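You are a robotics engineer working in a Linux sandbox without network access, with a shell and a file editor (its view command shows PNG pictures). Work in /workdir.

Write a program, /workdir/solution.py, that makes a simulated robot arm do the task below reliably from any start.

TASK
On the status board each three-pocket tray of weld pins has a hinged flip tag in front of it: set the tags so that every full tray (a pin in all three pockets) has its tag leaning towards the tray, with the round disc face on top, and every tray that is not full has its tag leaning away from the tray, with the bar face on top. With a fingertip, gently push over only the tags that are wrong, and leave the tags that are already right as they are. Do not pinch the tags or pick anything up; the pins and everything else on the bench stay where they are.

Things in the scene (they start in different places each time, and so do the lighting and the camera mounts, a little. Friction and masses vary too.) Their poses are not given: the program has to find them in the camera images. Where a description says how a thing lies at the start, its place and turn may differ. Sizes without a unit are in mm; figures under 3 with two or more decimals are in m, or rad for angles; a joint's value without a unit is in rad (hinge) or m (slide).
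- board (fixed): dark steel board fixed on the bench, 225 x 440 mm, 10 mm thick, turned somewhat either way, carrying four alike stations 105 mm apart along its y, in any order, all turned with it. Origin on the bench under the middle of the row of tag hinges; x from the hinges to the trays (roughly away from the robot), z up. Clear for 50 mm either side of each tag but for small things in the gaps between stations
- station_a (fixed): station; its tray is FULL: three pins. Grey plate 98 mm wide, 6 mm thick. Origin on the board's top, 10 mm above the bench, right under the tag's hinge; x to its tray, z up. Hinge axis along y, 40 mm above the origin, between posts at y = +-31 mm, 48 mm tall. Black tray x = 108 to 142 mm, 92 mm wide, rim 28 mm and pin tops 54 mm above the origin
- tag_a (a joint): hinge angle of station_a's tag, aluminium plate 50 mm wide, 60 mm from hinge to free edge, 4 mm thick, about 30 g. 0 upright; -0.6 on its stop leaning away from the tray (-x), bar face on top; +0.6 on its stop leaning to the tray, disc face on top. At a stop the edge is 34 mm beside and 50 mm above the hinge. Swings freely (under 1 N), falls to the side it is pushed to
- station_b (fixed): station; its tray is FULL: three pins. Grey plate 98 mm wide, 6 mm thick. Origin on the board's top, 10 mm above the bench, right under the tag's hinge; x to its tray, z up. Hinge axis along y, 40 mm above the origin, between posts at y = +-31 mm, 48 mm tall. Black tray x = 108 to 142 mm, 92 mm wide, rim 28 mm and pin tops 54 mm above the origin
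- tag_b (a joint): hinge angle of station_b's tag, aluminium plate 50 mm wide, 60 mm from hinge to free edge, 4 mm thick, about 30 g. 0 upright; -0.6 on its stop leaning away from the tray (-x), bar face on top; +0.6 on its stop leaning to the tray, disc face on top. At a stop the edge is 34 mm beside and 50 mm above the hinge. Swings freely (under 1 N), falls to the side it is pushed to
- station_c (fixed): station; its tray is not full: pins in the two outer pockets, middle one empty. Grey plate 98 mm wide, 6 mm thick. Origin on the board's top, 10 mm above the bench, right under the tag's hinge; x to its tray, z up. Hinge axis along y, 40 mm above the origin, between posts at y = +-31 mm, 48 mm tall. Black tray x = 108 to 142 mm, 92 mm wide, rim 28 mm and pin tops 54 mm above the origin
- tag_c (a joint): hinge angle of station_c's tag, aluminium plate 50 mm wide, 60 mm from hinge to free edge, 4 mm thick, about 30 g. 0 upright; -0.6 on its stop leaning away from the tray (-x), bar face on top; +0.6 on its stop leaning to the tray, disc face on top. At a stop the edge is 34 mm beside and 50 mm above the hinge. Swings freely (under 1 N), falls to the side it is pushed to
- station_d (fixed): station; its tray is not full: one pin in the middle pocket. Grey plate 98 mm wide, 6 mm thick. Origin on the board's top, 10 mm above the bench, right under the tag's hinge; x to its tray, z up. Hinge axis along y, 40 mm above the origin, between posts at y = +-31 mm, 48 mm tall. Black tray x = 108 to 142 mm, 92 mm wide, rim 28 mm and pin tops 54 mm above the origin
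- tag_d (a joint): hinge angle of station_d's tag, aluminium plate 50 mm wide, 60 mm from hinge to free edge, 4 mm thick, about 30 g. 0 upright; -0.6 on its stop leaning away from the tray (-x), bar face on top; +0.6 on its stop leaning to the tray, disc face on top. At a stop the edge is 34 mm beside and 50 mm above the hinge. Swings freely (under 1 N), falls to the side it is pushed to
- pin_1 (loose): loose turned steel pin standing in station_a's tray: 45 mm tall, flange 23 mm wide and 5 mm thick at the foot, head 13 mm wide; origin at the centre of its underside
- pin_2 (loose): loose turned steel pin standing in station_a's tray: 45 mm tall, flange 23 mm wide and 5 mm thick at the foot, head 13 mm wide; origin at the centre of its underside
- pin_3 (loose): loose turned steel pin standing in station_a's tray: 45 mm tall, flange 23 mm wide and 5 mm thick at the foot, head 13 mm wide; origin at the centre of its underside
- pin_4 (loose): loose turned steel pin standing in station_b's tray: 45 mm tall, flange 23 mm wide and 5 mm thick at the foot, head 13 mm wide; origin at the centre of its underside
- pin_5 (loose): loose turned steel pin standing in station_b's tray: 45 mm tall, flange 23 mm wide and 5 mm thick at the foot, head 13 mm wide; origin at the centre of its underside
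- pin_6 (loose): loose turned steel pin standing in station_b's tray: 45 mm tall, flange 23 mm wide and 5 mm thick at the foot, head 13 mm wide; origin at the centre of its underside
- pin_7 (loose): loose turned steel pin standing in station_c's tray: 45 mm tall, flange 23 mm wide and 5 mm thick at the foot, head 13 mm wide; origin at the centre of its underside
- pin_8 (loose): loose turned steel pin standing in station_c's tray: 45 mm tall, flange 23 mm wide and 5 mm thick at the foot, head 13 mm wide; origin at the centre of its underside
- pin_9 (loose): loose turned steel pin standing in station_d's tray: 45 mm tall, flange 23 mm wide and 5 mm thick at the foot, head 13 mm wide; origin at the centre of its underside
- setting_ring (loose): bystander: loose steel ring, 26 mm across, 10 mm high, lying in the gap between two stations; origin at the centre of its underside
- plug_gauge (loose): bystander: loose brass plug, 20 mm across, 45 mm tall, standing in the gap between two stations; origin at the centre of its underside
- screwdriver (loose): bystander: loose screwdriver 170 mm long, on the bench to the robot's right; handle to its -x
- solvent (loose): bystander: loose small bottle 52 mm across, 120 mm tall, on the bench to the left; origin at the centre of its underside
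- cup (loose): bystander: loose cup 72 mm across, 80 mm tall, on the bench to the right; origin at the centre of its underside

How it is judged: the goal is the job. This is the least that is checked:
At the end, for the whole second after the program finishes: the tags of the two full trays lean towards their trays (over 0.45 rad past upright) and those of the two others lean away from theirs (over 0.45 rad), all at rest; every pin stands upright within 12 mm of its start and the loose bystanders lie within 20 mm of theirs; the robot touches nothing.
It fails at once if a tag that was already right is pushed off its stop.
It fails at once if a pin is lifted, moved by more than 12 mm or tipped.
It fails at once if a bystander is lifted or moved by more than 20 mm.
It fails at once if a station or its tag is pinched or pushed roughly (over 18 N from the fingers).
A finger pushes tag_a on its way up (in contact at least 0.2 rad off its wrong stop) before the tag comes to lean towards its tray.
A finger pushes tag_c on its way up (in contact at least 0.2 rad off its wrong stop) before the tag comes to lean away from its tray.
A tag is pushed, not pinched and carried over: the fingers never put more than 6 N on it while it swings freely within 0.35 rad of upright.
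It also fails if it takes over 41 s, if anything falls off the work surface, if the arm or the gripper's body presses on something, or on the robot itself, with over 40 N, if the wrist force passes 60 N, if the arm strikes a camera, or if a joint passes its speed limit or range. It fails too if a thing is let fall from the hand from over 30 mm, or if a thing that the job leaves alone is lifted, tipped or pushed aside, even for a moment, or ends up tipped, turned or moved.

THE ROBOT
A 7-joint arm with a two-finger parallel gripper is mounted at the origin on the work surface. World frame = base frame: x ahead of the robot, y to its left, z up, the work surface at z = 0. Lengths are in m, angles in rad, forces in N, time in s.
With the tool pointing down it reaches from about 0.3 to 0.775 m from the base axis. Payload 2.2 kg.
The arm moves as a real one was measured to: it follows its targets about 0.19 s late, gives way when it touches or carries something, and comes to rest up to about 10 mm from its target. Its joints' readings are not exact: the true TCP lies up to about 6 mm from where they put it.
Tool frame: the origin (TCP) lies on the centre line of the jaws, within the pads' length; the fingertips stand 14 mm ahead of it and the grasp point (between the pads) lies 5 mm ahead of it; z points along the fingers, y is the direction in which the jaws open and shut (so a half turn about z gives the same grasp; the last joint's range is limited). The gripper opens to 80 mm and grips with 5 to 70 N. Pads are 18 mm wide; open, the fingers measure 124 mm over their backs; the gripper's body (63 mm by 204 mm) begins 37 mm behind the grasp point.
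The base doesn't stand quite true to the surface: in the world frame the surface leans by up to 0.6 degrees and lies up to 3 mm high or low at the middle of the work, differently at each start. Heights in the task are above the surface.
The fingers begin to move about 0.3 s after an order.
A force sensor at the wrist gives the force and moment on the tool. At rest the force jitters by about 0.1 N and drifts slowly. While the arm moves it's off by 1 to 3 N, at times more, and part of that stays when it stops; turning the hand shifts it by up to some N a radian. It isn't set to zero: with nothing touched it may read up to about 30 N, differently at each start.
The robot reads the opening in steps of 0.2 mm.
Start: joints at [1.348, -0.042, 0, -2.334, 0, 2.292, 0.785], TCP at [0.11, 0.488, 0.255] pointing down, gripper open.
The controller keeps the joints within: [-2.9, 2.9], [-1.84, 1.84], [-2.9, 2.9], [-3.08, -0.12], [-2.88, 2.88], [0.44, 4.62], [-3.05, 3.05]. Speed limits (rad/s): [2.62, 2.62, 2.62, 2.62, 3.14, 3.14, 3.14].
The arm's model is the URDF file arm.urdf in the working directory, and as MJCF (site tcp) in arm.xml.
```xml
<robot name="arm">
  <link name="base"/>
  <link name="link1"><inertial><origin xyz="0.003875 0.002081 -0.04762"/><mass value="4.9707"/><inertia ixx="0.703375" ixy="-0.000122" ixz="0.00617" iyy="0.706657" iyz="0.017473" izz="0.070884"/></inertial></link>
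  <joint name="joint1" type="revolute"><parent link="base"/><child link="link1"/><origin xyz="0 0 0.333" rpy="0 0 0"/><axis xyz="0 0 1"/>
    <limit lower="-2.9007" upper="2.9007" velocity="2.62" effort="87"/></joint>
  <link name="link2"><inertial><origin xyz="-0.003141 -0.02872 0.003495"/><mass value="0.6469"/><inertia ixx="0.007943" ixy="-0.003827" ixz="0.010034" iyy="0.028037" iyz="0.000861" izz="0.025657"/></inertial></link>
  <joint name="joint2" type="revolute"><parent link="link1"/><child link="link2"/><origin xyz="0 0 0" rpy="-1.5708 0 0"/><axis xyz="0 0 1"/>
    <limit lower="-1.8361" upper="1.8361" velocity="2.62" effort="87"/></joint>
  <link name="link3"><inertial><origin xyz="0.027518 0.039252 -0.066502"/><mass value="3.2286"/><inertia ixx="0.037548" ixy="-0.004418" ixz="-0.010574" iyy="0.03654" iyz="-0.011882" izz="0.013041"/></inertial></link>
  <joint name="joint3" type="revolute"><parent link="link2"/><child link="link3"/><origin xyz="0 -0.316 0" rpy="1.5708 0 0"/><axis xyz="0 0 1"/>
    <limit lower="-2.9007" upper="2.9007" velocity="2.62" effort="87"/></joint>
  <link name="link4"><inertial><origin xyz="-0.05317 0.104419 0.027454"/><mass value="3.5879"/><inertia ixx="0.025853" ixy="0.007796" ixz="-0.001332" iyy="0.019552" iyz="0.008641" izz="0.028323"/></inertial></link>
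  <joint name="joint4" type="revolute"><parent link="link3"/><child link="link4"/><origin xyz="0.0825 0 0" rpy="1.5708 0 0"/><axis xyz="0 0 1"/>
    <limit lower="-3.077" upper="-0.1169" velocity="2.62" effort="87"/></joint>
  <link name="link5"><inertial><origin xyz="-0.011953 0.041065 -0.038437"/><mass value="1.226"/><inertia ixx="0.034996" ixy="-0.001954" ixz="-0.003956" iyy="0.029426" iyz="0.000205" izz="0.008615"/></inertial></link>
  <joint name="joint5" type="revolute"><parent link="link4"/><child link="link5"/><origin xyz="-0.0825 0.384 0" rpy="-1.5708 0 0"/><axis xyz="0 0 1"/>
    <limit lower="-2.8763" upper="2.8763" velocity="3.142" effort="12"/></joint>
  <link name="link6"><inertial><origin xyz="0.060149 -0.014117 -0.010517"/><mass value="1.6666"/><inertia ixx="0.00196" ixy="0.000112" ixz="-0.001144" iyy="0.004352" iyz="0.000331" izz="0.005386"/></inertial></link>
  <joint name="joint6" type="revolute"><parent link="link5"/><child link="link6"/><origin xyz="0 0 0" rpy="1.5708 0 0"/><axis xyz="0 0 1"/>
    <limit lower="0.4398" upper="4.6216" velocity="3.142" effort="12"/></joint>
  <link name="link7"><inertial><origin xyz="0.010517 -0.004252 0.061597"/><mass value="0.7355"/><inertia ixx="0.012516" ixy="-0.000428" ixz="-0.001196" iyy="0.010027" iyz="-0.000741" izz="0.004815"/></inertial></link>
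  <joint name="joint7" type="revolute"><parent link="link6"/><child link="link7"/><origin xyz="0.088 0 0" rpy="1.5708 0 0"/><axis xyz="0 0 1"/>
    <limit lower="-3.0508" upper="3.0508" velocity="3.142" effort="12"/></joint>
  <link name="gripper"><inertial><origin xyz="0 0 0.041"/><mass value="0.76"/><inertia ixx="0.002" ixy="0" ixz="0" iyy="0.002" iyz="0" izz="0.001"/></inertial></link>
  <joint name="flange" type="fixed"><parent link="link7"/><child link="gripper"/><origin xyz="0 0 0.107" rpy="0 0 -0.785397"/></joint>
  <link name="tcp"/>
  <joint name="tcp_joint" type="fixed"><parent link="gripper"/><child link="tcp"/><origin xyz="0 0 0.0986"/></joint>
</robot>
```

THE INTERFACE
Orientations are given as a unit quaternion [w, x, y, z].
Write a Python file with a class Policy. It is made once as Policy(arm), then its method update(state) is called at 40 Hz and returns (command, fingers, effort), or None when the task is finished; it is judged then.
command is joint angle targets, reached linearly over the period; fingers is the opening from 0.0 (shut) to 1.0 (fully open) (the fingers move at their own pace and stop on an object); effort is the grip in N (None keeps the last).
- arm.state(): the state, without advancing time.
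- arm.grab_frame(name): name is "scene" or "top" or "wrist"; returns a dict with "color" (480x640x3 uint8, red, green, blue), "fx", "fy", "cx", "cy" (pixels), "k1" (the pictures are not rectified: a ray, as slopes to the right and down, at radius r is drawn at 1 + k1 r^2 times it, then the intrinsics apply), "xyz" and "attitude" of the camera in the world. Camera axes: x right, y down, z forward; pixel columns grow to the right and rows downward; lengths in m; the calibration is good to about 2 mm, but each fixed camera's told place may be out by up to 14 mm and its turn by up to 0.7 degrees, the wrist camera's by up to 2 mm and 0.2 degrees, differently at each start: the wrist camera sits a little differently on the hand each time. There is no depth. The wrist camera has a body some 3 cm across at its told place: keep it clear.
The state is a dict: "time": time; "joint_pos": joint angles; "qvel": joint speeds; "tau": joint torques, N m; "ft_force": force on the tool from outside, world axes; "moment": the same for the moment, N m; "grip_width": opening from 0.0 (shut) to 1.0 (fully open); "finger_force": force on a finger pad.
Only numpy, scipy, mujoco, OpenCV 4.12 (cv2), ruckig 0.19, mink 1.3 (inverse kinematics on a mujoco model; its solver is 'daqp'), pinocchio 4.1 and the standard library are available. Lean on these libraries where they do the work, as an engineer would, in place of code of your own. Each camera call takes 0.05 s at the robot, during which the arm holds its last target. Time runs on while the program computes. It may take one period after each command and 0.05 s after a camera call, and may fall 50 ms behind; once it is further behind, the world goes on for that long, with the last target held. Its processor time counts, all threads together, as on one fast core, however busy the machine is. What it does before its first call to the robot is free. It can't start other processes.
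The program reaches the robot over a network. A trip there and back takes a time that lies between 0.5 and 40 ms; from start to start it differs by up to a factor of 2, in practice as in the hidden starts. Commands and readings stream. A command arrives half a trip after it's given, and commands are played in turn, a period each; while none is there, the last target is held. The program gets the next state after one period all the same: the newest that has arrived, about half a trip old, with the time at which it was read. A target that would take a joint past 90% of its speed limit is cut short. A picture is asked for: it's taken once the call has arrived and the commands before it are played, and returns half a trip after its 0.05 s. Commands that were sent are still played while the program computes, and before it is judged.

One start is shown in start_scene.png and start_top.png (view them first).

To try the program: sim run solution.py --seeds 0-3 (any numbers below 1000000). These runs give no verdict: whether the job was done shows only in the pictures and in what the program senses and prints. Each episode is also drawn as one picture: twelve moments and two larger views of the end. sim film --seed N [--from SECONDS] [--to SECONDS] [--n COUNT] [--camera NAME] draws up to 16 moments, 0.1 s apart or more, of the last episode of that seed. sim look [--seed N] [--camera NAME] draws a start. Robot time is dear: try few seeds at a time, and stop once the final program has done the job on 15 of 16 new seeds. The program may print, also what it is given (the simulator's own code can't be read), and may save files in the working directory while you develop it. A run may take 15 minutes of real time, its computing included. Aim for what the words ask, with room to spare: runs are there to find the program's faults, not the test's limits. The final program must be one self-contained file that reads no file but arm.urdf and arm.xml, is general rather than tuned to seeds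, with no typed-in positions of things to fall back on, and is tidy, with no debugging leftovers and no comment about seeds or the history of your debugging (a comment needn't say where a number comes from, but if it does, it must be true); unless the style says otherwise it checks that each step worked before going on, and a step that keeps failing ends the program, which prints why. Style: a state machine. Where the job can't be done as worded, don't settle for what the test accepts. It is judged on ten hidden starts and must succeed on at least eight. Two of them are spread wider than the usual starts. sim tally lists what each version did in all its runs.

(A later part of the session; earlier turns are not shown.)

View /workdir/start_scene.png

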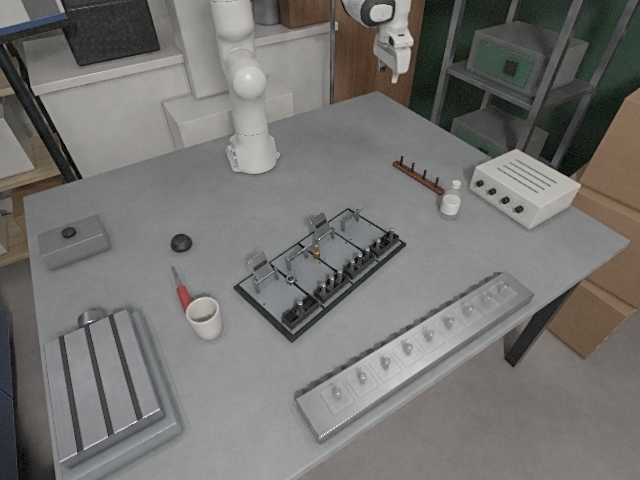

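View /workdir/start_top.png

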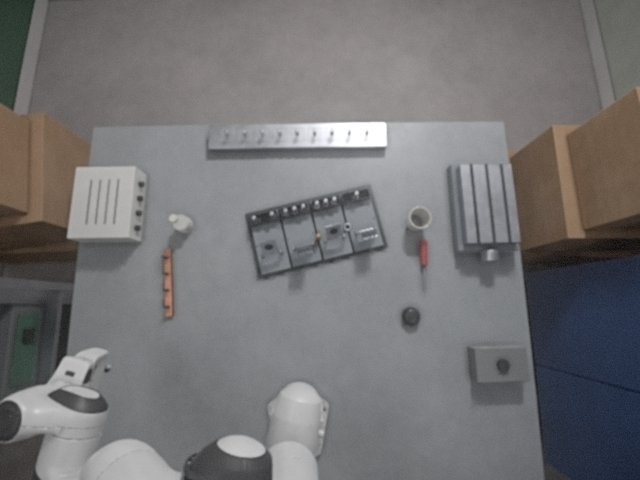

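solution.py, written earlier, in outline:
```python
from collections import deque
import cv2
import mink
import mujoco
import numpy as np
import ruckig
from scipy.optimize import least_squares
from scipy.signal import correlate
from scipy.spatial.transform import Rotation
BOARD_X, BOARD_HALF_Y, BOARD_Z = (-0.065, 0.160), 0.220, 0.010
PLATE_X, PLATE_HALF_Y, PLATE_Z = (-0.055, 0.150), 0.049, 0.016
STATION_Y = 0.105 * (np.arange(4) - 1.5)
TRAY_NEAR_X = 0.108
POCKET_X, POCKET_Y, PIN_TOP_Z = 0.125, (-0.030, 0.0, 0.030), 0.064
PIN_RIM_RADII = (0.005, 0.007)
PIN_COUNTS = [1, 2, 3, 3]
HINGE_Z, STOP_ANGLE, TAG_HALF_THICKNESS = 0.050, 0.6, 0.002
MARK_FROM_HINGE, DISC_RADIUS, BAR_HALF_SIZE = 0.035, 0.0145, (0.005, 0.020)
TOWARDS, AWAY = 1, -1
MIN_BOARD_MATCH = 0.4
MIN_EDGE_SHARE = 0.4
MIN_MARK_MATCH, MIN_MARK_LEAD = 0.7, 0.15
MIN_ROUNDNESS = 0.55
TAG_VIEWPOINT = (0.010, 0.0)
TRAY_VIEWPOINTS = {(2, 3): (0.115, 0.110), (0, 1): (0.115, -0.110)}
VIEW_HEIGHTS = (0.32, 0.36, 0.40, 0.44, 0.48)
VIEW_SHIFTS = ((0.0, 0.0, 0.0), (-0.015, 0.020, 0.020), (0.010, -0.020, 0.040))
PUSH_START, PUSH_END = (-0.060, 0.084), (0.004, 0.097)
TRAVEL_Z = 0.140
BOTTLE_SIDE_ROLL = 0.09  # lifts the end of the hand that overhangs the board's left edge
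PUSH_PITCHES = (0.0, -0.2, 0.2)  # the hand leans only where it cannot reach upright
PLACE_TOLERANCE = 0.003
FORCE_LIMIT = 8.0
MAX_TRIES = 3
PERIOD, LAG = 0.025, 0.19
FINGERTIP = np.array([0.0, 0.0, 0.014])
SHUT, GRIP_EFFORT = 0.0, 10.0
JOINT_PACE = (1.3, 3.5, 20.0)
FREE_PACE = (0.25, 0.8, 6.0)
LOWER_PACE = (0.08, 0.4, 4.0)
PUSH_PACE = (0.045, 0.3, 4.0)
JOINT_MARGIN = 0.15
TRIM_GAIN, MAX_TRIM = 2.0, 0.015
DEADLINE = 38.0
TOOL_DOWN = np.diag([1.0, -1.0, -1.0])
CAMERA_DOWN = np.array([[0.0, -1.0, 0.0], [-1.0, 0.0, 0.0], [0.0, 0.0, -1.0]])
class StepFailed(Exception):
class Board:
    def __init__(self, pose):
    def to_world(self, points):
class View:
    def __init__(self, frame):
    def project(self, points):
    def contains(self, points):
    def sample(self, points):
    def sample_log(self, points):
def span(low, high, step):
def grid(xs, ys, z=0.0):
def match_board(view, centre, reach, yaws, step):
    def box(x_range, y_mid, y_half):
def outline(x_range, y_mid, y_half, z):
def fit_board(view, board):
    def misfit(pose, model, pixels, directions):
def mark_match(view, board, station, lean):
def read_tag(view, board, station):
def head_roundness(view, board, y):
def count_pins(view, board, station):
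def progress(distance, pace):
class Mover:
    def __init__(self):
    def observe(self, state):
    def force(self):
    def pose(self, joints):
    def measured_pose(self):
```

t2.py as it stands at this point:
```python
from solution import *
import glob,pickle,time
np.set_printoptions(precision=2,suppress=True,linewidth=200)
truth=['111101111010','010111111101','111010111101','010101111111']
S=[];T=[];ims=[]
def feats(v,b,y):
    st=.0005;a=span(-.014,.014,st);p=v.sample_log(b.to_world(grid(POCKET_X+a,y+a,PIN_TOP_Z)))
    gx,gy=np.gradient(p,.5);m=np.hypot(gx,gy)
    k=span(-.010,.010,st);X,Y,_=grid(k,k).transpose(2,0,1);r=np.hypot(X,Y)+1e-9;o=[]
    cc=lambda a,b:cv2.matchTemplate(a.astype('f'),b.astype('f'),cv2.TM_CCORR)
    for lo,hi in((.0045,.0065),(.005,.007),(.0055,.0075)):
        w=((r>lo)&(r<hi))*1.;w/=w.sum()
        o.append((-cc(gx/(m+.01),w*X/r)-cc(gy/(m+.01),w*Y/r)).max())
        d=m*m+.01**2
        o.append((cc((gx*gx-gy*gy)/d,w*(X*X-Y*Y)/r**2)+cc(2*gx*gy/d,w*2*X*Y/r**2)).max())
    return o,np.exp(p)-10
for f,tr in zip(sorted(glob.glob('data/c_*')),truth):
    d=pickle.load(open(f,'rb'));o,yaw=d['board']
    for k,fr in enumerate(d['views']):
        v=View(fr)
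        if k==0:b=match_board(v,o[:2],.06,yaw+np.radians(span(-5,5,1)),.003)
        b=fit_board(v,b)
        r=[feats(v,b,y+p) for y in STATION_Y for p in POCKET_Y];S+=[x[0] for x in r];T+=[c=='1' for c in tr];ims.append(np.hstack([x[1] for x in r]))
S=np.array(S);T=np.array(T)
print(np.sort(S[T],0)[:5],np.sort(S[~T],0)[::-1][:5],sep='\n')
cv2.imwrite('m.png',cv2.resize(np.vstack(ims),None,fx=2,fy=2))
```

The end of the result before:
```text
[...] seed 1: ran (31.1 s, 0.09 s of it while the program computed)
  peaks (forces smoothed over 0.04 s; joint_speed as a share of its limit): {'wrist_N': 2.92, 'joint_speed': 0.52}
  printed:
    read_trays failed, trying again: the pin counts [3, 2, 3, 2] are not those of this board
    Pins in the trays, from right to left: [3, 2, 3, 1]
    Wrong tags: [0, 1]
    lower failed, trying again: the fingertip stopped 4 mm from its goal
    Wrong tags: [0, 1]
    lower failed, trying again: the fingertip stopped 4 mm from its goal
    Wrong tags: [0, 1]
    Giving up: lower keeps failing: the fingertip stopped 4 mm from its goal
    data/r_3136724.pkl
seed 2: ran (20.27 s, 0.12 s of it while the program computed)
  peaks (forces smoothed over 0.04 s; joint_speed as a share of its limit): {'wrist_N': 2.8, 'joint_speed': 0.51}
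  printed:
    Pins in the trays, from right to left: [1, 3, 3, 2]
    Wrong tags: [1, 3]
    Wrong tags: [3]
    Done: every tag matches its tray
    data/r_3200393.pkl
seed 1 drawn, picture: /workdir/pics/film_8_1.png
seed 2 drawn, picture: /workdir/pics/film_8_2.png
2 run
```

```bash
cd /workdir; cat > an.py <<'E'
from solution import *
import sys,pickle
np.set_printoptions(precision=2,suppress=True,linewidth=200)
ims=[]
for f in sys.argv[1:]:
    d=pickle.load(open(f,'rb'));print(f)
    for n,fr,stt,bp in d['frames']:
        if stt in('read_trays','read_tags'):
            v=View(fr);b=fit_board(v,Board(bp));print(stt,b.pose*1000);ims.append(fr['color'][...,::-1])
            if stt=='read_trays':
                ys=STATION_Y[2:] if (v.position-b.pose[:3])@b.rotation[:,1]>0 else STATION_Y[:2]
                print('   ',np.array([head_roundness(v,b,y+p) for y in ys for p in POCKET_Y]))
    m=Mover();last=None
    for i,(st,name,q,tip,bp,s,w) in enumerate(d['log']):
        if name!=last:f0=st['ft_force']
        if name in('approach','lower','push','lift') and (name!=last or i%6==0) and st['time']<19:
            b=Board(bp);p=m.pose(st['joint_pos'])[0];L=lambda p:((p-bp[:3])@b.rotation-[0,STATION_Y[s],0])*1e3
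            if L(p)[2]<150:print('%.2f'%st['time'],name,L(p).round(1),L(tip).round(1),(L(m.pose(q)[0])-L(tip)).round(1),(st['ft_force']-f0).round(1),round(q[3],3))
        last=name
ims+=[ims[0]*0]*(-len(ims)%3)
cv2.imwrite('m.png',np.vstack([np.hstack(ims[i:i+3]) for i in range(0,len(ims),3)]))
E
python an.py data/r_3136724.pkl data/r_3200393.pkl
```

View /workdir/m.png

View /workdir/pics/film_8_2.png

```text
data/r_3136724.pkl
read_trays [459.76  87.27   2.57  -5.16  -4.09 189.7 ]
    [0.92 0.92 0.87 0.58 0.94 0.33]
read_trays [455.41  82.56   1.06 -11.56  -0.55 186.79]
    [0.92 0.87 0.87 0.85 0.26 0.96]
read_trays [460.33  87.83   2.96  -4.86  -8.05 189.27]
    [0.94 0.94 0.88 0.46 0.95 0.36]
read_trays [455.92  83.13   1.58  -9.65   2.67 187.77]
    [0.92 0.88 0.85 0.89 0.36 0.95]
read_tags [457.26  87.66   3.12  -6.07  -6.46 188.13]
read_tags [457.31  87.69   3.31  -5.09  -3.22 188.35]
read_tags [457.28  87.59   3.12  -5.59  -5.66 188.5 ]
10.50 approach [-60.2   4.  149.4] [-60.   0. 140.] [0. 0. 0.] [ 1.1 -2.  -0.5] -2.623
10.65 approach [-61.1  -4.  141.9] [-60.   0. 140.] [0. 0. 0.] [ 0.4 -0.5 -0.2] -2.623
10.80 lower [-60.3  -2.8 140.4] [-60.  -0. 140.] [ 0.2  1.  -0.2] [0. 0. 0.] -2.624
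10.95 lower [-59.8  -2.  140.5] [-60.   -0.  136.7] [ 0.1  1.7 -0.4] [0.4 0.  0.1] -2.626
11.10 lower [-59.8  -1.6 140.2] [-60.  -0. 126.] [ 0.1  2.2 -0.6] [ 0.3 -0.2  0.4] -2.628
11.25 lower [-61.6  -0.6 135.8] [-60.  -0. 114.] [ 0.3  2.5 -1.8] [ 0.7 -0.   0.7] -2.629
11.40 lower [-62.9   0.4 126. ] [-60.  -0. 102.] [ 1.1  2.5 -4. ] [ 0.5 -0.4 -0.4] -2.625
11.55 lower [-62.8   0.7 112.5] [-60.   -0.   90.3] [ 1.9  2.3 -6.2] [ 0.1 -0.5  0.8] -2.62
11.70 lower [-63.2   1.3  97.5] [-60.   -0.   84.3] [ 2.8  2.  -7.6] [-0.3 -0.2 -0.9] -2.614
11.85 lower [-63.1   1.6  85.2] [-60.  -0.  84.] [ 3.8  1.6 -8.1] [-0.3 -0.4  0.2] -2.611
12.00 lower [-61.7   1.1  79.8] [-60.  -0.  84.] [ 4.5  1.1 -7.3] [ 0.7 -0.7 -0.7] -2.608
12.15 lower [-59.4   0.3  79.7] [-60.  -0.  84.] [ 4.6  1.  -5.9] [ 0.3 -0.2 -0.3] -2.608
12.30 lower [-58.   -0.3  80.6] [-60.  -0.  84.] [ 4.2  1.  -4.8] [ 0.3 -0.   0.3] -2.61
12.45 lower [-57.6  -0.5  80.8] [-60.  -0.  84.] [ 3.5  1.1 -3.8] [ 0.2 -0.3  0.2] -2.612
12.60 lower [-57.6  -0.4  80.8] [-60.  -0.  84.] [ 2.8  1.3 -2.8] [ 0.1 -0.3  0.2] -2.615
12.75 lower [-57.6  -0.5  80.8] [-60.  -0.  84.] [ 2.   1.4 -1.9] [-0.  -0.3  0.1] -2.618
12.90 lower [-57.6  -0.5  80.8] [-60.  -0.  84.] [ 1.3  1.5 -0.9] [ 0.2 -0.1  0.2] -2.62
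13.05 lower [-57.6  -0.4  80.8] [-60.  -0.  84.] [0.6 1.7 0.1] [-0.1 -0.2  0.3] -2.623
13.20 lower [-57.6  -0.5  80.9] [-60.  -0.  84.] [-0.1  1.8  1. ] [-0.1 -0.4  0.3] -2.625
13.35 lower [-57.2  -0.6  81.5] [-60.  -0.  84.] [-0.9  2.   1.9] [ 0.4 -0.1  0.1] -2.628
13.50 lower [-56.7  -0.8  82.4] [-60.  -0.  84.] [-1.8  2.2  2.5] [ 0.1 -0.1  0.2] -2.631
13.65 lower [-56.3  -1.   83.2] [-60.  -0.  84.] [-2.8  2.5  2.8] [ 0.5 -0.1 -0.1] -2.635
17.76 approach [-61.4  -2.5 144.8] [-60.   0. 140.] [0. 0. 0.] [ 0.3 -1.  -0.1] -2.619
17.91 approach [-60.6  -3.5 140.6] [-60.   0. 140.] [ 0.1  0.6 -0.1] [ 0.6  0.2 -0.1] -2.619
17.98 lower [-60.2  -2.8 140.4] [-60.   0. 140.] [ 0.2  1.  -0.2] [0. 0. 0.] -2.62
18.06 lower [-60.   -2.3 140.5] [-60.    0.  139.3] [ 0.2  1.4 -0.3] [0.5 0.1 0.2] -2.62
18.21 lower [-59.7  -1.8 140.5] [-60.    0.  131.9] [ 0.1  2.  -0.4] [ 0.2 -0.2  0.1] -2.623
18.36 lower [-60.3  -1.2 138.8] [-60.   0. 120.] [ 0.1  2.4 -1. ] [ 0.4 -0.2  0.8] -2.625
18.51 lower [-62.7   0.  131.4] [-60.   0. 108.] [ 0.6  2.6 -2.8] [-0.2  0.1  0.6] -2.624
18.66 lower [-62.8   0.5 119.6] [-60.   0.  96.] [ 1.5  2.5 -5.2] [ 0.4 -0.4  0.3] -2.619
18.81 lower [-62.8   0.9 105. ] [-60.    0.   86.2] [ 2.3  2.2 -7. ] [ 0.4 -0.1  0.4] -2.614
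18.96 lower [-63.2   1.5  90.6] [-60.   0.  84.] [ 3.2  1.9 -8. ] [ 0.3 -0.1 -0.3] -2.609
data/r_3200393.pkl
read_trays [ 500.72  -47.6     0.96    4.64   -5.63 -409.55]
    [0.91 0.79 0.78 0.75 0.43 0.92]
read_trays [ 496.1   -48.46   -0.53   -2.91  -12.17 -410.23]
    [0.26 0.73 0.5  0.86 0.88 0.96]
read_tags [ 499.52  -44.85    1.3     1.88   -7.71 -408.87]
read_tags [ 499.46  -44.68    1.4     0.36   -6.17 -408.27]
read_tags [ 499.42  -44.69    1.2     2.17  -10.41 -409.28]
7.39 approach [-57.4   2.7 149.3] [-30.8  61.1 205. ] [-29.2 -61.1 -65. ] [-0.7 -0.2 -0.6] -2.642
7.54 approach [-60.1  -0.2 142.5] [-60.   0. 140.] [0. 0. 0.] [-0.  -0.1 -0.1] -2.642
7.69 approach [-60.1  -0.  141.1] [-60.   0. 140.] [ 0.   0.  -0.2] [-0.1  0.1  0.2] -2.642
7.74 lower [-60.    0.  141.2] [-60.   0. 140.] [ 0.   0.  -0.3] [0. 0. 0.] -2.642
7.84 lower [-59.8   0.1 141.4] [-60.    0.  138.7] [-0.  -0.  -0.6] [-0.2  0.  -0.2] -2.642
7.99 lower [-59.9   0.1 141.2] [-60.   0. 130.] [-0.1 -0.  -1. ] [-0.1  0.2  0.3] -2.644
8.14 lower [-61.4  -0.3 137.8] [-60.   0. 118.] [ 0.1 -0.  -1.8] [0.1 0.2 1. ] -2.644
8.29 lower [-63.6  -0.8 129. ] [-60.   0. 106.] [ 1.   0.2 -3.6] [-0.4  0.5  0.3] -2.64
8.44 lower [-63.7  -0.6 116.4] [-60.  -0.  94.] [ 2.1  0.4 -5.7] [ 0.9 -0.6  0. ] -2.634
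8.59 lower [-63.5  -0.3 102. ] [-60.   -0.   85.3] [ 3.2  0.5 -7.2] [ 0.6 -0.  -0.9] -2.628
8.74 lower [-62.8   0.1  88.8] [-60.  -0.  84.] [ 4.1  0.5 -8. ] [ 0.9  0.2 -0.9] -2.624
8.79 push [-62.4   0.3  85.4] [-60.  -0.  84.] [ 4.4  0.5 -8. ] [0. 0. 0.] -2.623
8.89 push [-61.4   0.6  81. ] [-58.9   0.   84.2] [ 4.7  0.4 -7.7] [-0.3  0.4 -0.5] -2.619
9.04 push [-59.1   1.2  79.4] [-53.   -0.   85.4] [ 4.8  0.1 -6.4] [-0.4  0.1 -0.4] -2.601
9.19 push [-54.1   2.1  81.6] [-46.5   0.   86.7] [ 4.5 -0.4 -5.2] [ 0.1  0.6 -0.8] -2.583
9.34 push [-47.1   2.1  84.8] [-40.   -0.   88.1] [ 4.1 -1.  -4.5] [0.1 0.7 0.3] -2.565
9.49 push [-40.3   1.5  87.1] [-33.4   0.   89.4] [ 3.6 -1.6 -4.2] [-0.3  0.2 -0.2] -2.546
9.64 push [-34.3   0.8  88.7] [-26.9  -0.   90.7] [ 3.1 -1.9 -4.1] [ 0.2 -0.2  0. ] -2.528
9.79 push [-28.3   0.3  90.2] [-20.4  -0.   92. ] [ 2.8 -2.  -4.1] [-0.5  0.1 -0.2] -2.508
9.94 push [-22.1  -0.   91.7] [-13.9   0.   93.4] [ 2.6 -2.1 -4.1] [-0.5 -0.2 -0.5] -2.488
10.09 push [-15.9  -0.2  93. ] [-7.3 -0.  94.7] [ 2.6 -2.  -4.1] [ 0.1  0.  -0.1] -2.467
10.24 push [-9.5 -0.2 94.3] [-0.8 -0.  96. ] [ 2.5 -2.  -4.1] [-0.6 -0.3 -0.1] -2.446
10.39 push [-3.1 -0.3 95.6] [ 3.7 -0.  96.9] [ 2.6 -1.9 -4.1] [-0.6  0.4 -0.1] -2.431
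10.49 lift [ 1.1 -0.2 96.4] [ 4. -0. 97.] [ 2.6 -1.8 -4.1] [0. 0. 0.] -2.43
10.54 lift [ 2.8 -0.2 96.7] [ 4.   0.  97.4] [ 2.6 -1.8 -4.1] [0.5 0.2 0.1] -2.43
10.69 lift [ 5.7 -0.1 96.8] [  4.   -0.  107.1] [ 2.3 -1.8 -4. ] [0.9 0.6 0.4] -2.432
10.84 lift [ 6.6  0.  97.8] [  4.    0.  126.9] [ 1.7 -1.8 -3.5] [-0.  -0.2 -0.4] -2.435
10.99 lift [  8.7   0.2 106.7] [  4.  -0. 139.] [ 0.6 -1.8 -0.5] [ 0.7  0.  -0.6] -2.436
11.14 lift [ 10.5   0.4 124.5] [  4.  -0. 140.] [-1.2 -1.9  3.7] [ 0.1  0.4 -0. ] -2.441
13.75 approach [ 57.6  -2.6 139.8] [ 60.  -0. 140.] [0. 0. 0.] [ 0.5  0.4 -1.1] -1.989
13.90 lower [ 59.6  -1.1 138.7] [ 60.  -0. 140.] [0.2 0.3 0.4] [0. 0. 0.] -1.988
14.05 lower [ 60.6  -0.3 140.3] [ 60.   -0.  136.7] [0.1 0.5 0.5] [ 0.2  0.1 -0.2] -1.988
14.20 lower [ 60.8  -0.2 140.4] [ 60.  -0. 126.] [-0.1  0.6  0.2] [-0.1 -0.1 -0.1] -1.99
14.35 lower [ 59.6  -0.7 136.2] [ 60.  -0. 114.] [-0.2  0.7 -1.1] [-0.1 -0.3  0. ] -1.99
14.50 lower [ 56.6  -2.  125.4] [ 60.  -0. 102.] [ 0.4  1.1 -3.3] [-0.2 -0.3 -0.2] -1.985
14.65 lower [ 55.7  -2.7 111.4] [60.  -0.  90.3] [ 1.6  1.9 -5.2] [-0.3  0.5  0.3] -1.976
14.80 lower [55.7 -3.1 96.7] [60.  -0.  84.3] [ 3.   2.8 -6.3] [-0.7 -0.2 -0.3] -1.967
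14.95 lower [56.8 -2.7 85. ] [60. -0. 84.] [ 4.1  3.6 -6.7] [-0.6 -0.4 -0.6] -1.961
15.10 lower [58.8 -1.6 80.5] [60. -0. 84.] [ 4.7  4.3 -6. ] [-0.8  0.6 -0.4] -1.958
15.25 push [61.  -0.3 81.3] [60. -0. 84.] [ 4.7  4.5 -5. ] [0. 0. 0.] -1.958
15.40 push [62.3  0.4 82.5] [57.3 -0.  84.6] [ 4.1  4.5 -4.4] [ 0.5 -0.2  0.7] -1.97
15.55 push [62.1  1.  82.6] [50.8 -0.  85.9] [ 3.3  4.2 -4. ] [ 0.4 -0.2  0.6] -1.997
15.70 push [60.5  3.1 82.4] [44.3 -0.  87.2] [ 1.6  3.6 -3.3] [ 0.6 -0.3  0.9] -2.028
15.85 push [55.5  4.8 80.9] [37.8 -0.  88.5] [-1.   2.3 -1.9] [0.4 0.1 0.6] -2.062
16.00 push [48.   5.  81.1] [31.3 -0.  89.8] [-3.6  0.8  0.2] [ 0.5 -0.8 -0. ] -2.096
16.15 push [39.8  4.1 84.2] [24.7 -0.  91.2] [-5.8 -0.6  2. ] [ 0.3 -0.6 -0.2] -2.128
16.30 push [31.   2.6 88. ] [18.2 -0.  92.5] [-7.3 -1.6  3.1] [0.9 0.2 0.7] -2.157
16.45 push [22.3  1.1 91.2] [11.7 -0.  93.8] [-8.1 -2.1  3.6] [ 0.4 -0.3 -0. ] -2.181
16.60 push [14.2 -0.  93.5] [ 5.2 -0.  95.1] [-8.4 -2.2  3.6] [ 0.2 -0.6  0.4] -2.203
16.75 push [ 6.8 -0.6 95.1] [-1.3 -0.  96.4] [-8.3 -2.1  3.5] [-0.1 -0.7  0.6] -2.223
16.90 push [-0.  -0.7 96.4] [-4. -0. 97.] [-8.1 -1.9  3.4] [-0.  -0.7  1.5] -2.23
16.95 lift [-2.1 -0.7 96.8] [-4. -0. 97.] [-8.  -1.8  3.4] [0. 0. 0.] -2.23
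17.05 lift [-5.2 -0.6 97.6] [-4.  -0.  98.9] [-7.8 -1.7  3.3] [-0.4  0.4 -0.1] -2.229
17.20 lift [-6.7 -0.8 98.9] [ -4.   -0.  113.4] [-7.1 -1.4  2.9] [-0.6  0.1 -0.6] -2.228
17.35 lift [ -4.6   0.5 104.9] [ -4.   -0.  132.6] [-6.5 -1.4  2.9] [-0.5  1.3 -1. ] -2.226
17.50 lift [ -2.2   2.6 119.9] [ -4.   -0.  139.9] [-6.9 -1.9  4.6] [ 0.1 -0.1 -1. ] -2.227
```

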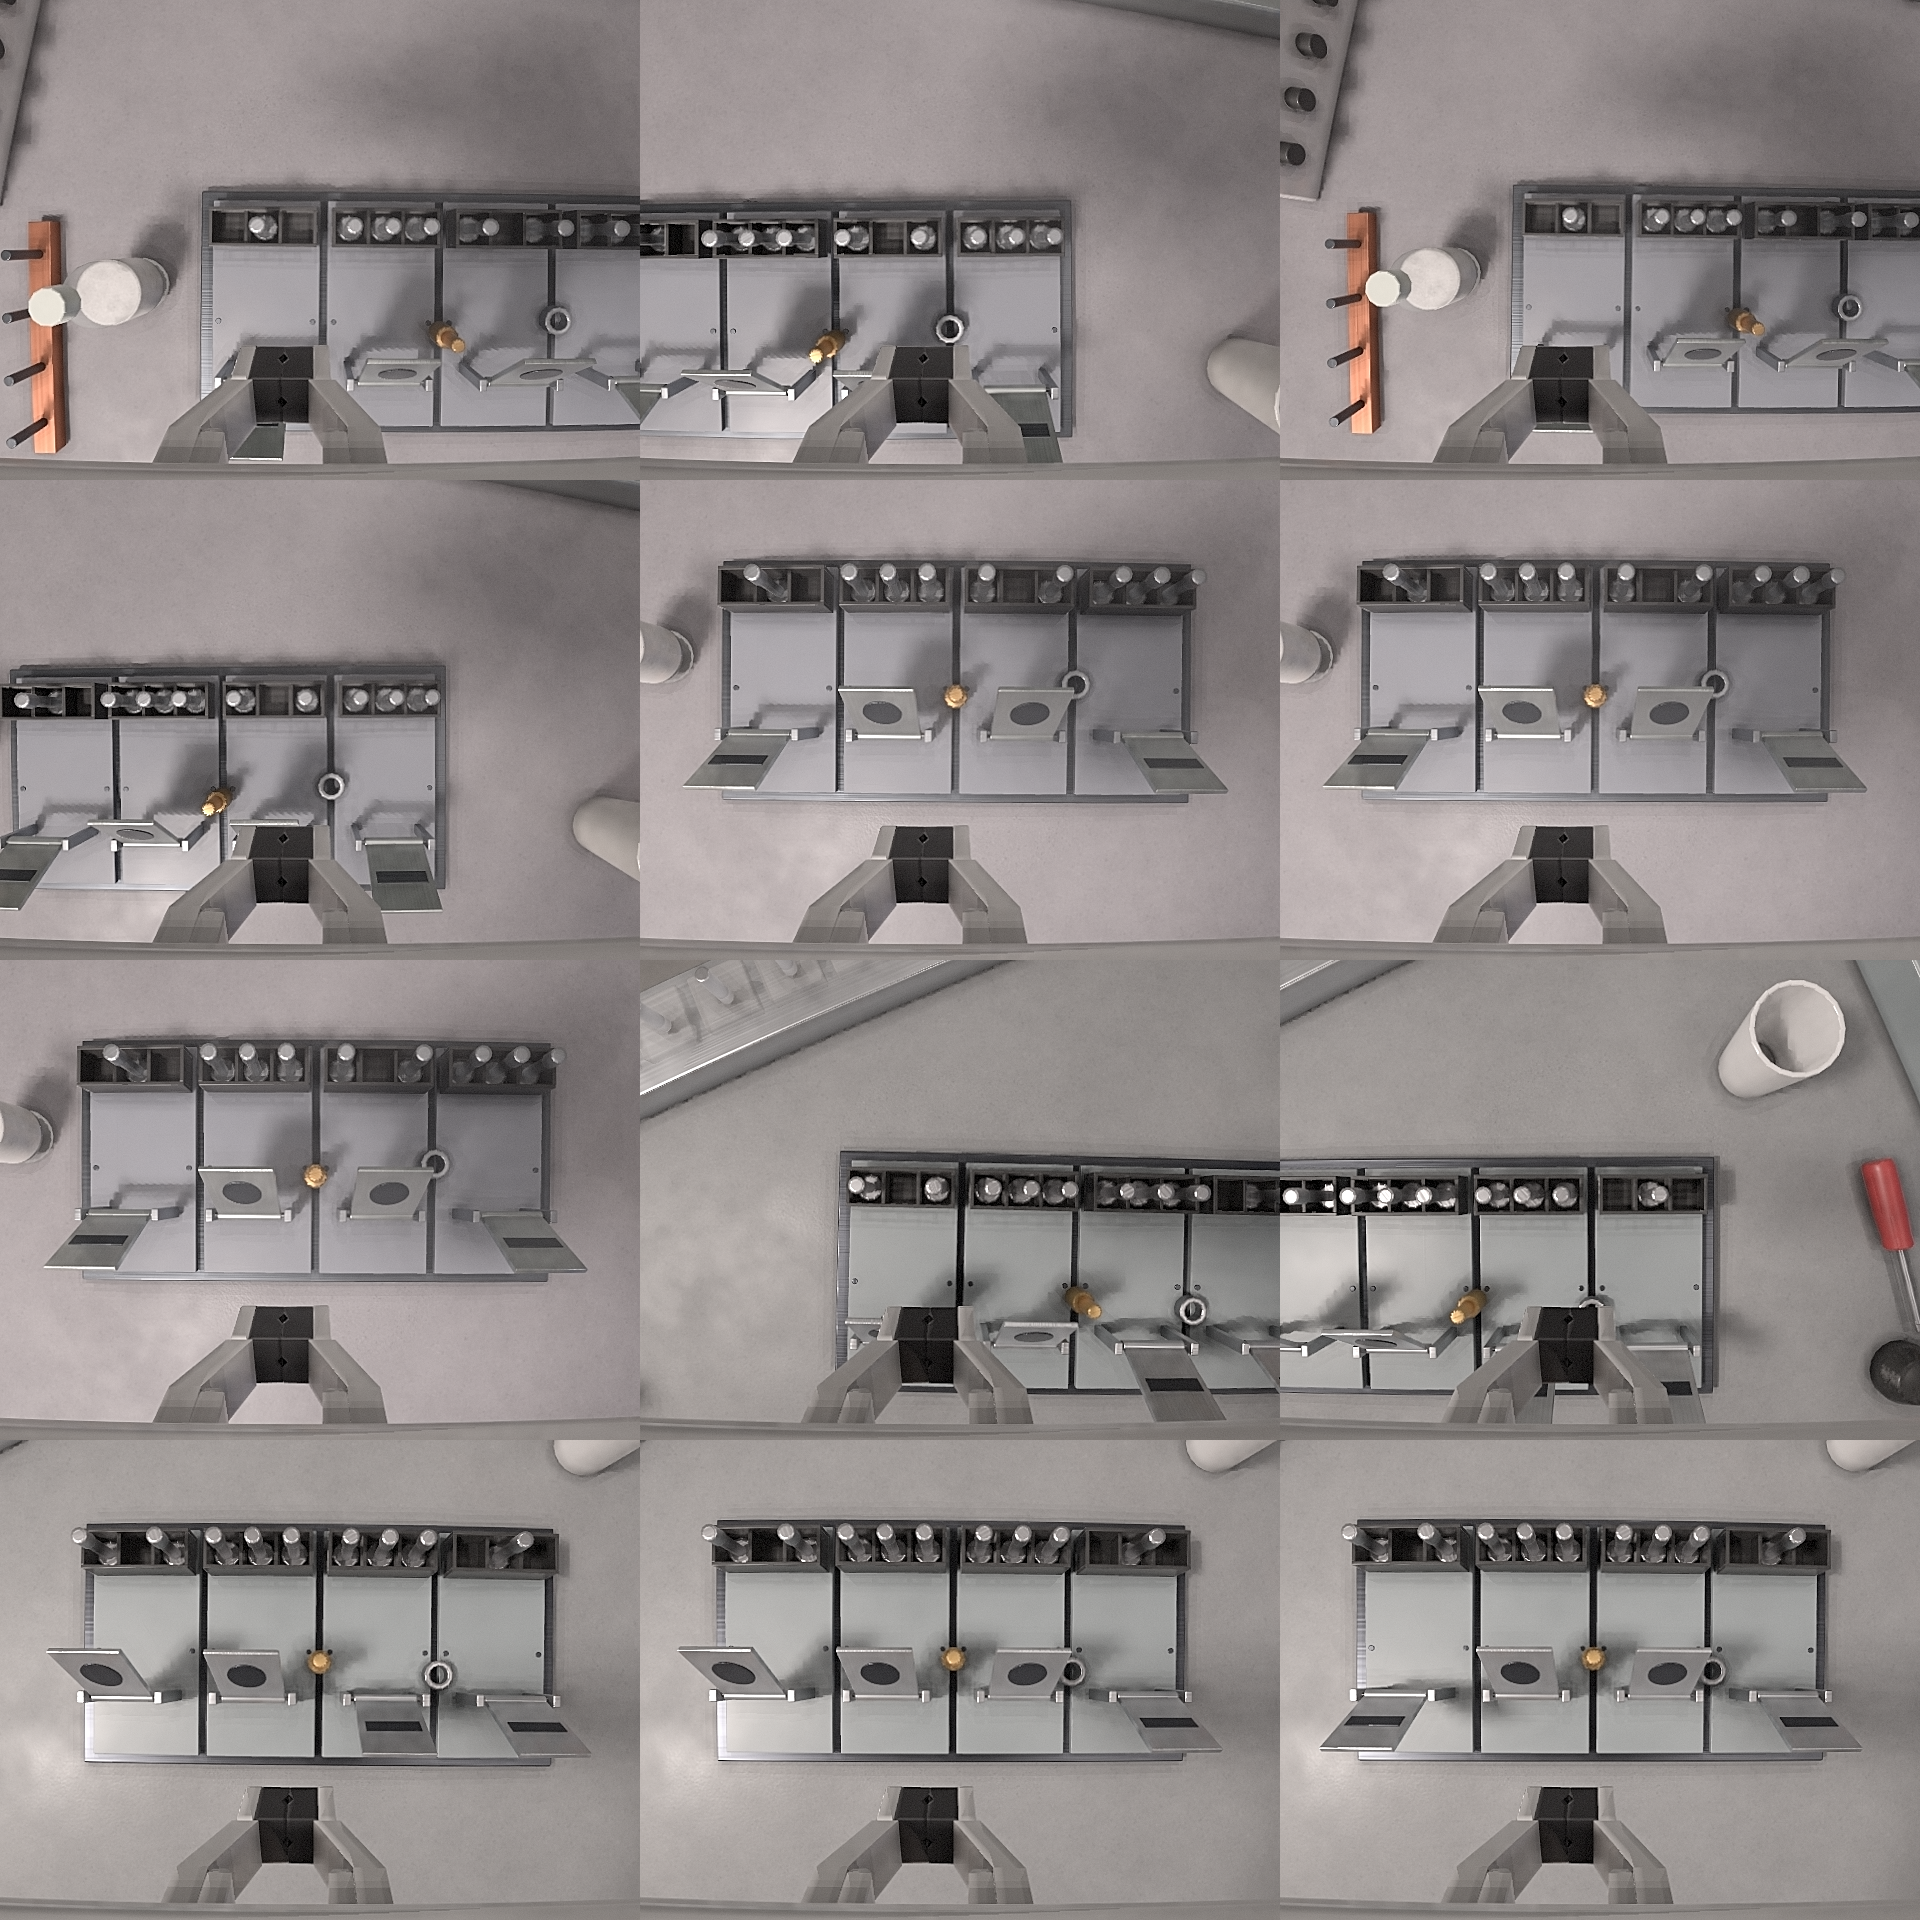

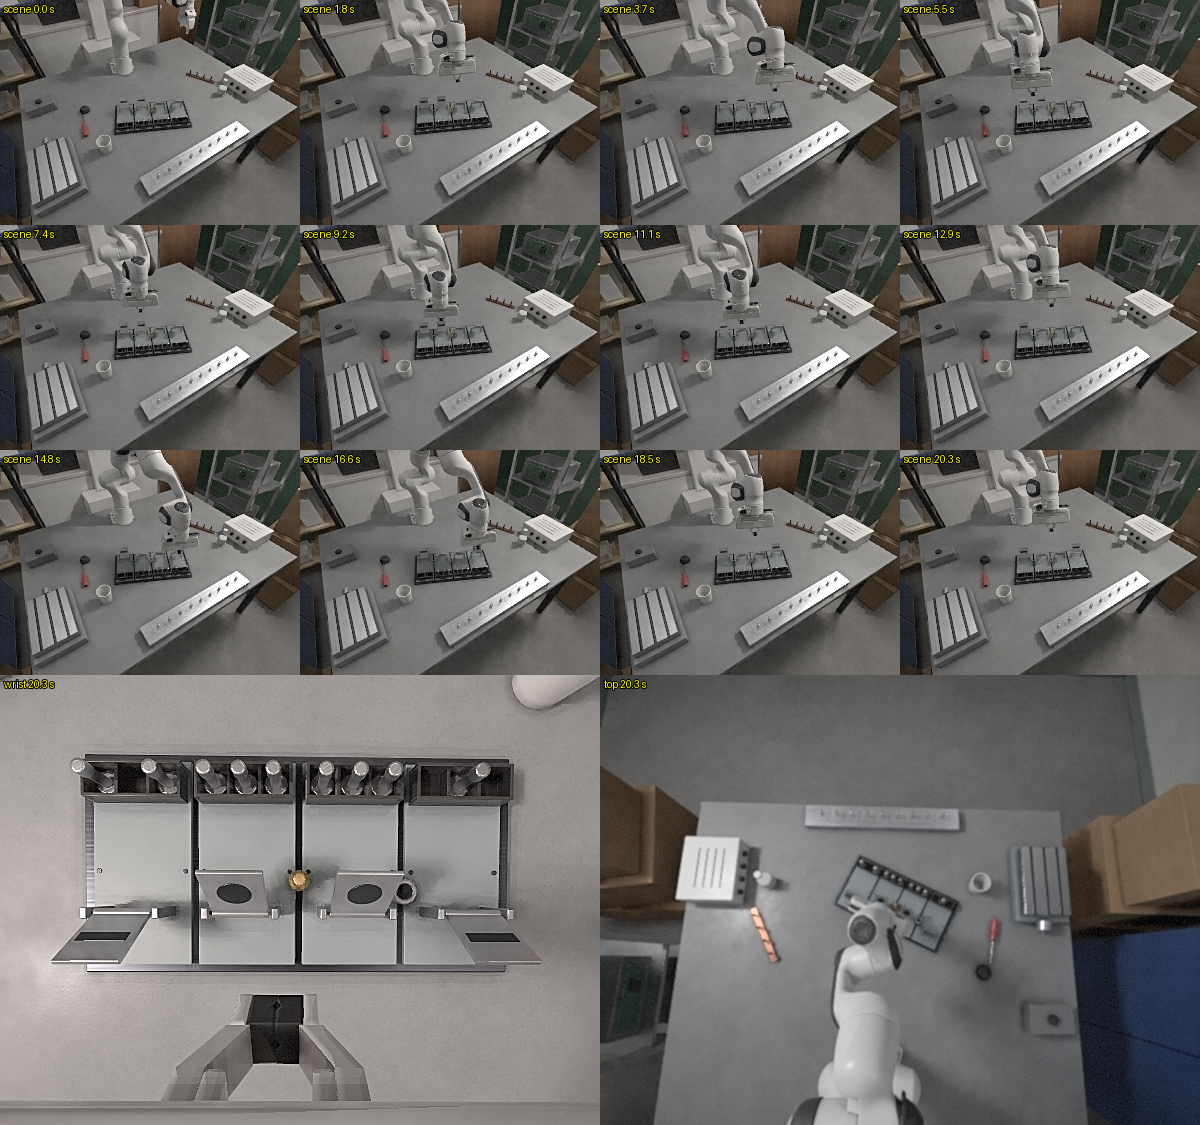

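```bash
cd /workdir; cat > t2.py <<'E'
from solution import *
import glob,pickle,time
np.set_printoptions(precision=2,suppress=True,linewidth=200)
truth=['111101111010','010111111101','111010111101','010101111111']
S=[];T=[]
def feats(v,b,y):
    step=.0005;o=[]
    for inner,outer in((.0045,.0065),(.005,.007)):
        ring = grid(span(-outer, outer, step), span(-outer, outer, step)) @ [1, 1j, 0]
        on = (abs(ring) > inner) & (abs(ring) < outer);area = span(-outer - .004, outer + .004, step)
        p = v.sample_log(b.to_world(grid(POCKET_X + area, y + area, PIN_TOP_Z)));g = np.dstack(np.gradient(p)) @ [1, 1j]
        for e in(.005,.02,.04):
            o.append(correlate(g**2/(abs(g)**2+e*e),on*np.exp(2j*np.angle(ring))/on.sum(),mode='valid').real.max())
        for e in(.02,.04):
            o.append(correlate(-g/np.hypot(abs(g),e),on*np.exp(1j*np.angle(ring))/on.sum(),mode='valid').real.max())
    a=span(-.003,.003,.001)
    o.append(np.median(v.sample(b.to_world(grid(POCKET_X+a,y+a,PIN_TOP_Z))))/np.median(v.sample(b.to_world(grid(.08+a*4,y+a*4,PLATE_Z)))))
    return o
def add(v,b,tr,ss):
    for s in ss:
        for k in range(3):S.append(feats(v,b,STATION_Y[s]+POCKET_Y[k]));T.append(tr[3*s+k]=='1')
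for f,tr in zip(sorted(glob.glob('data/c_*')),truth):
    d=pickle.load(open(f,'rb'));o,yaw=d['board']
    v=View(d['views'][0]);b=fit_board(v,match_board(v,o[:2],.06,yaw+np.radians(span(-5,5,1)),.003))
    v=View(d['views'][1]);add(v,fit_board(v,b),tr,(1,2))
for f,tr in zip(sorted(glob.glob('data/r_*')),truth):
    for n,fr,stt,bp in pickle.load(open(f,'rb'))['frames']:
        if stt=='read_trays':
            v=View(fr);b=fit_board(v,Board(bp));add(v,b,tr,(2,3) if (v.position-b.pose[:3])@b.rotation[:,1]>0 else (0,1))
S=np.array(S);T=np.array(T)
print(np.sort(S[T],0)[:5],np.sort(S[~T],0)[::-1][:5],sep='\n')
E
python t2.py; sim film --seed 2 --from 15.2 --to 17.4 --n 12 --camera wrist
```

```text
[[0.7  0.68 0.62 0.77 0.72 0.73 0.73 0.69 0.82 0.8  0.91]
 [0.71 0.69 0.66 0.81 0.77 0.75 0.73 0.69 0.84 0.81 0.95]
 [0.72 0.7  0.66 0.84 0.81 0.78 0.75 0.7  0.85 0.82 0.95]
 [0.76 0.74 0.68 0.86 0.81 0.79 0.78 0.75 0.88 0.85 0.98]
 [0.76 0.74 0.68 0.86 0.82 0.81 0.79 0.75 0.88 0.85 0.99]]
[[0.53 0.43 0.33 0.73 0.58 0.58 0.47 0.35 0.74 0.61 0.51]
 [0.49 0.41 0.31 0.63 0.53 0.5  0.45 0.33 0.72 0.58 0.49]
 [0.46 0.39 0.31 0.61 0.53 0.46 0.39 0.31 0.67 0.52 0.42]
 [0.4  0.37 0.29 0.6  0.48 0.43 0.38 0.31 0.56 0.49 0.37]
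 [0.4  0.35 0.28 0.57 0.48 0.43 0.37 0.28 0.55 0.46 0.36]]
picture: /workdir/pics/part_0_2.png
```

View /workdir/pics/part_0_2.png

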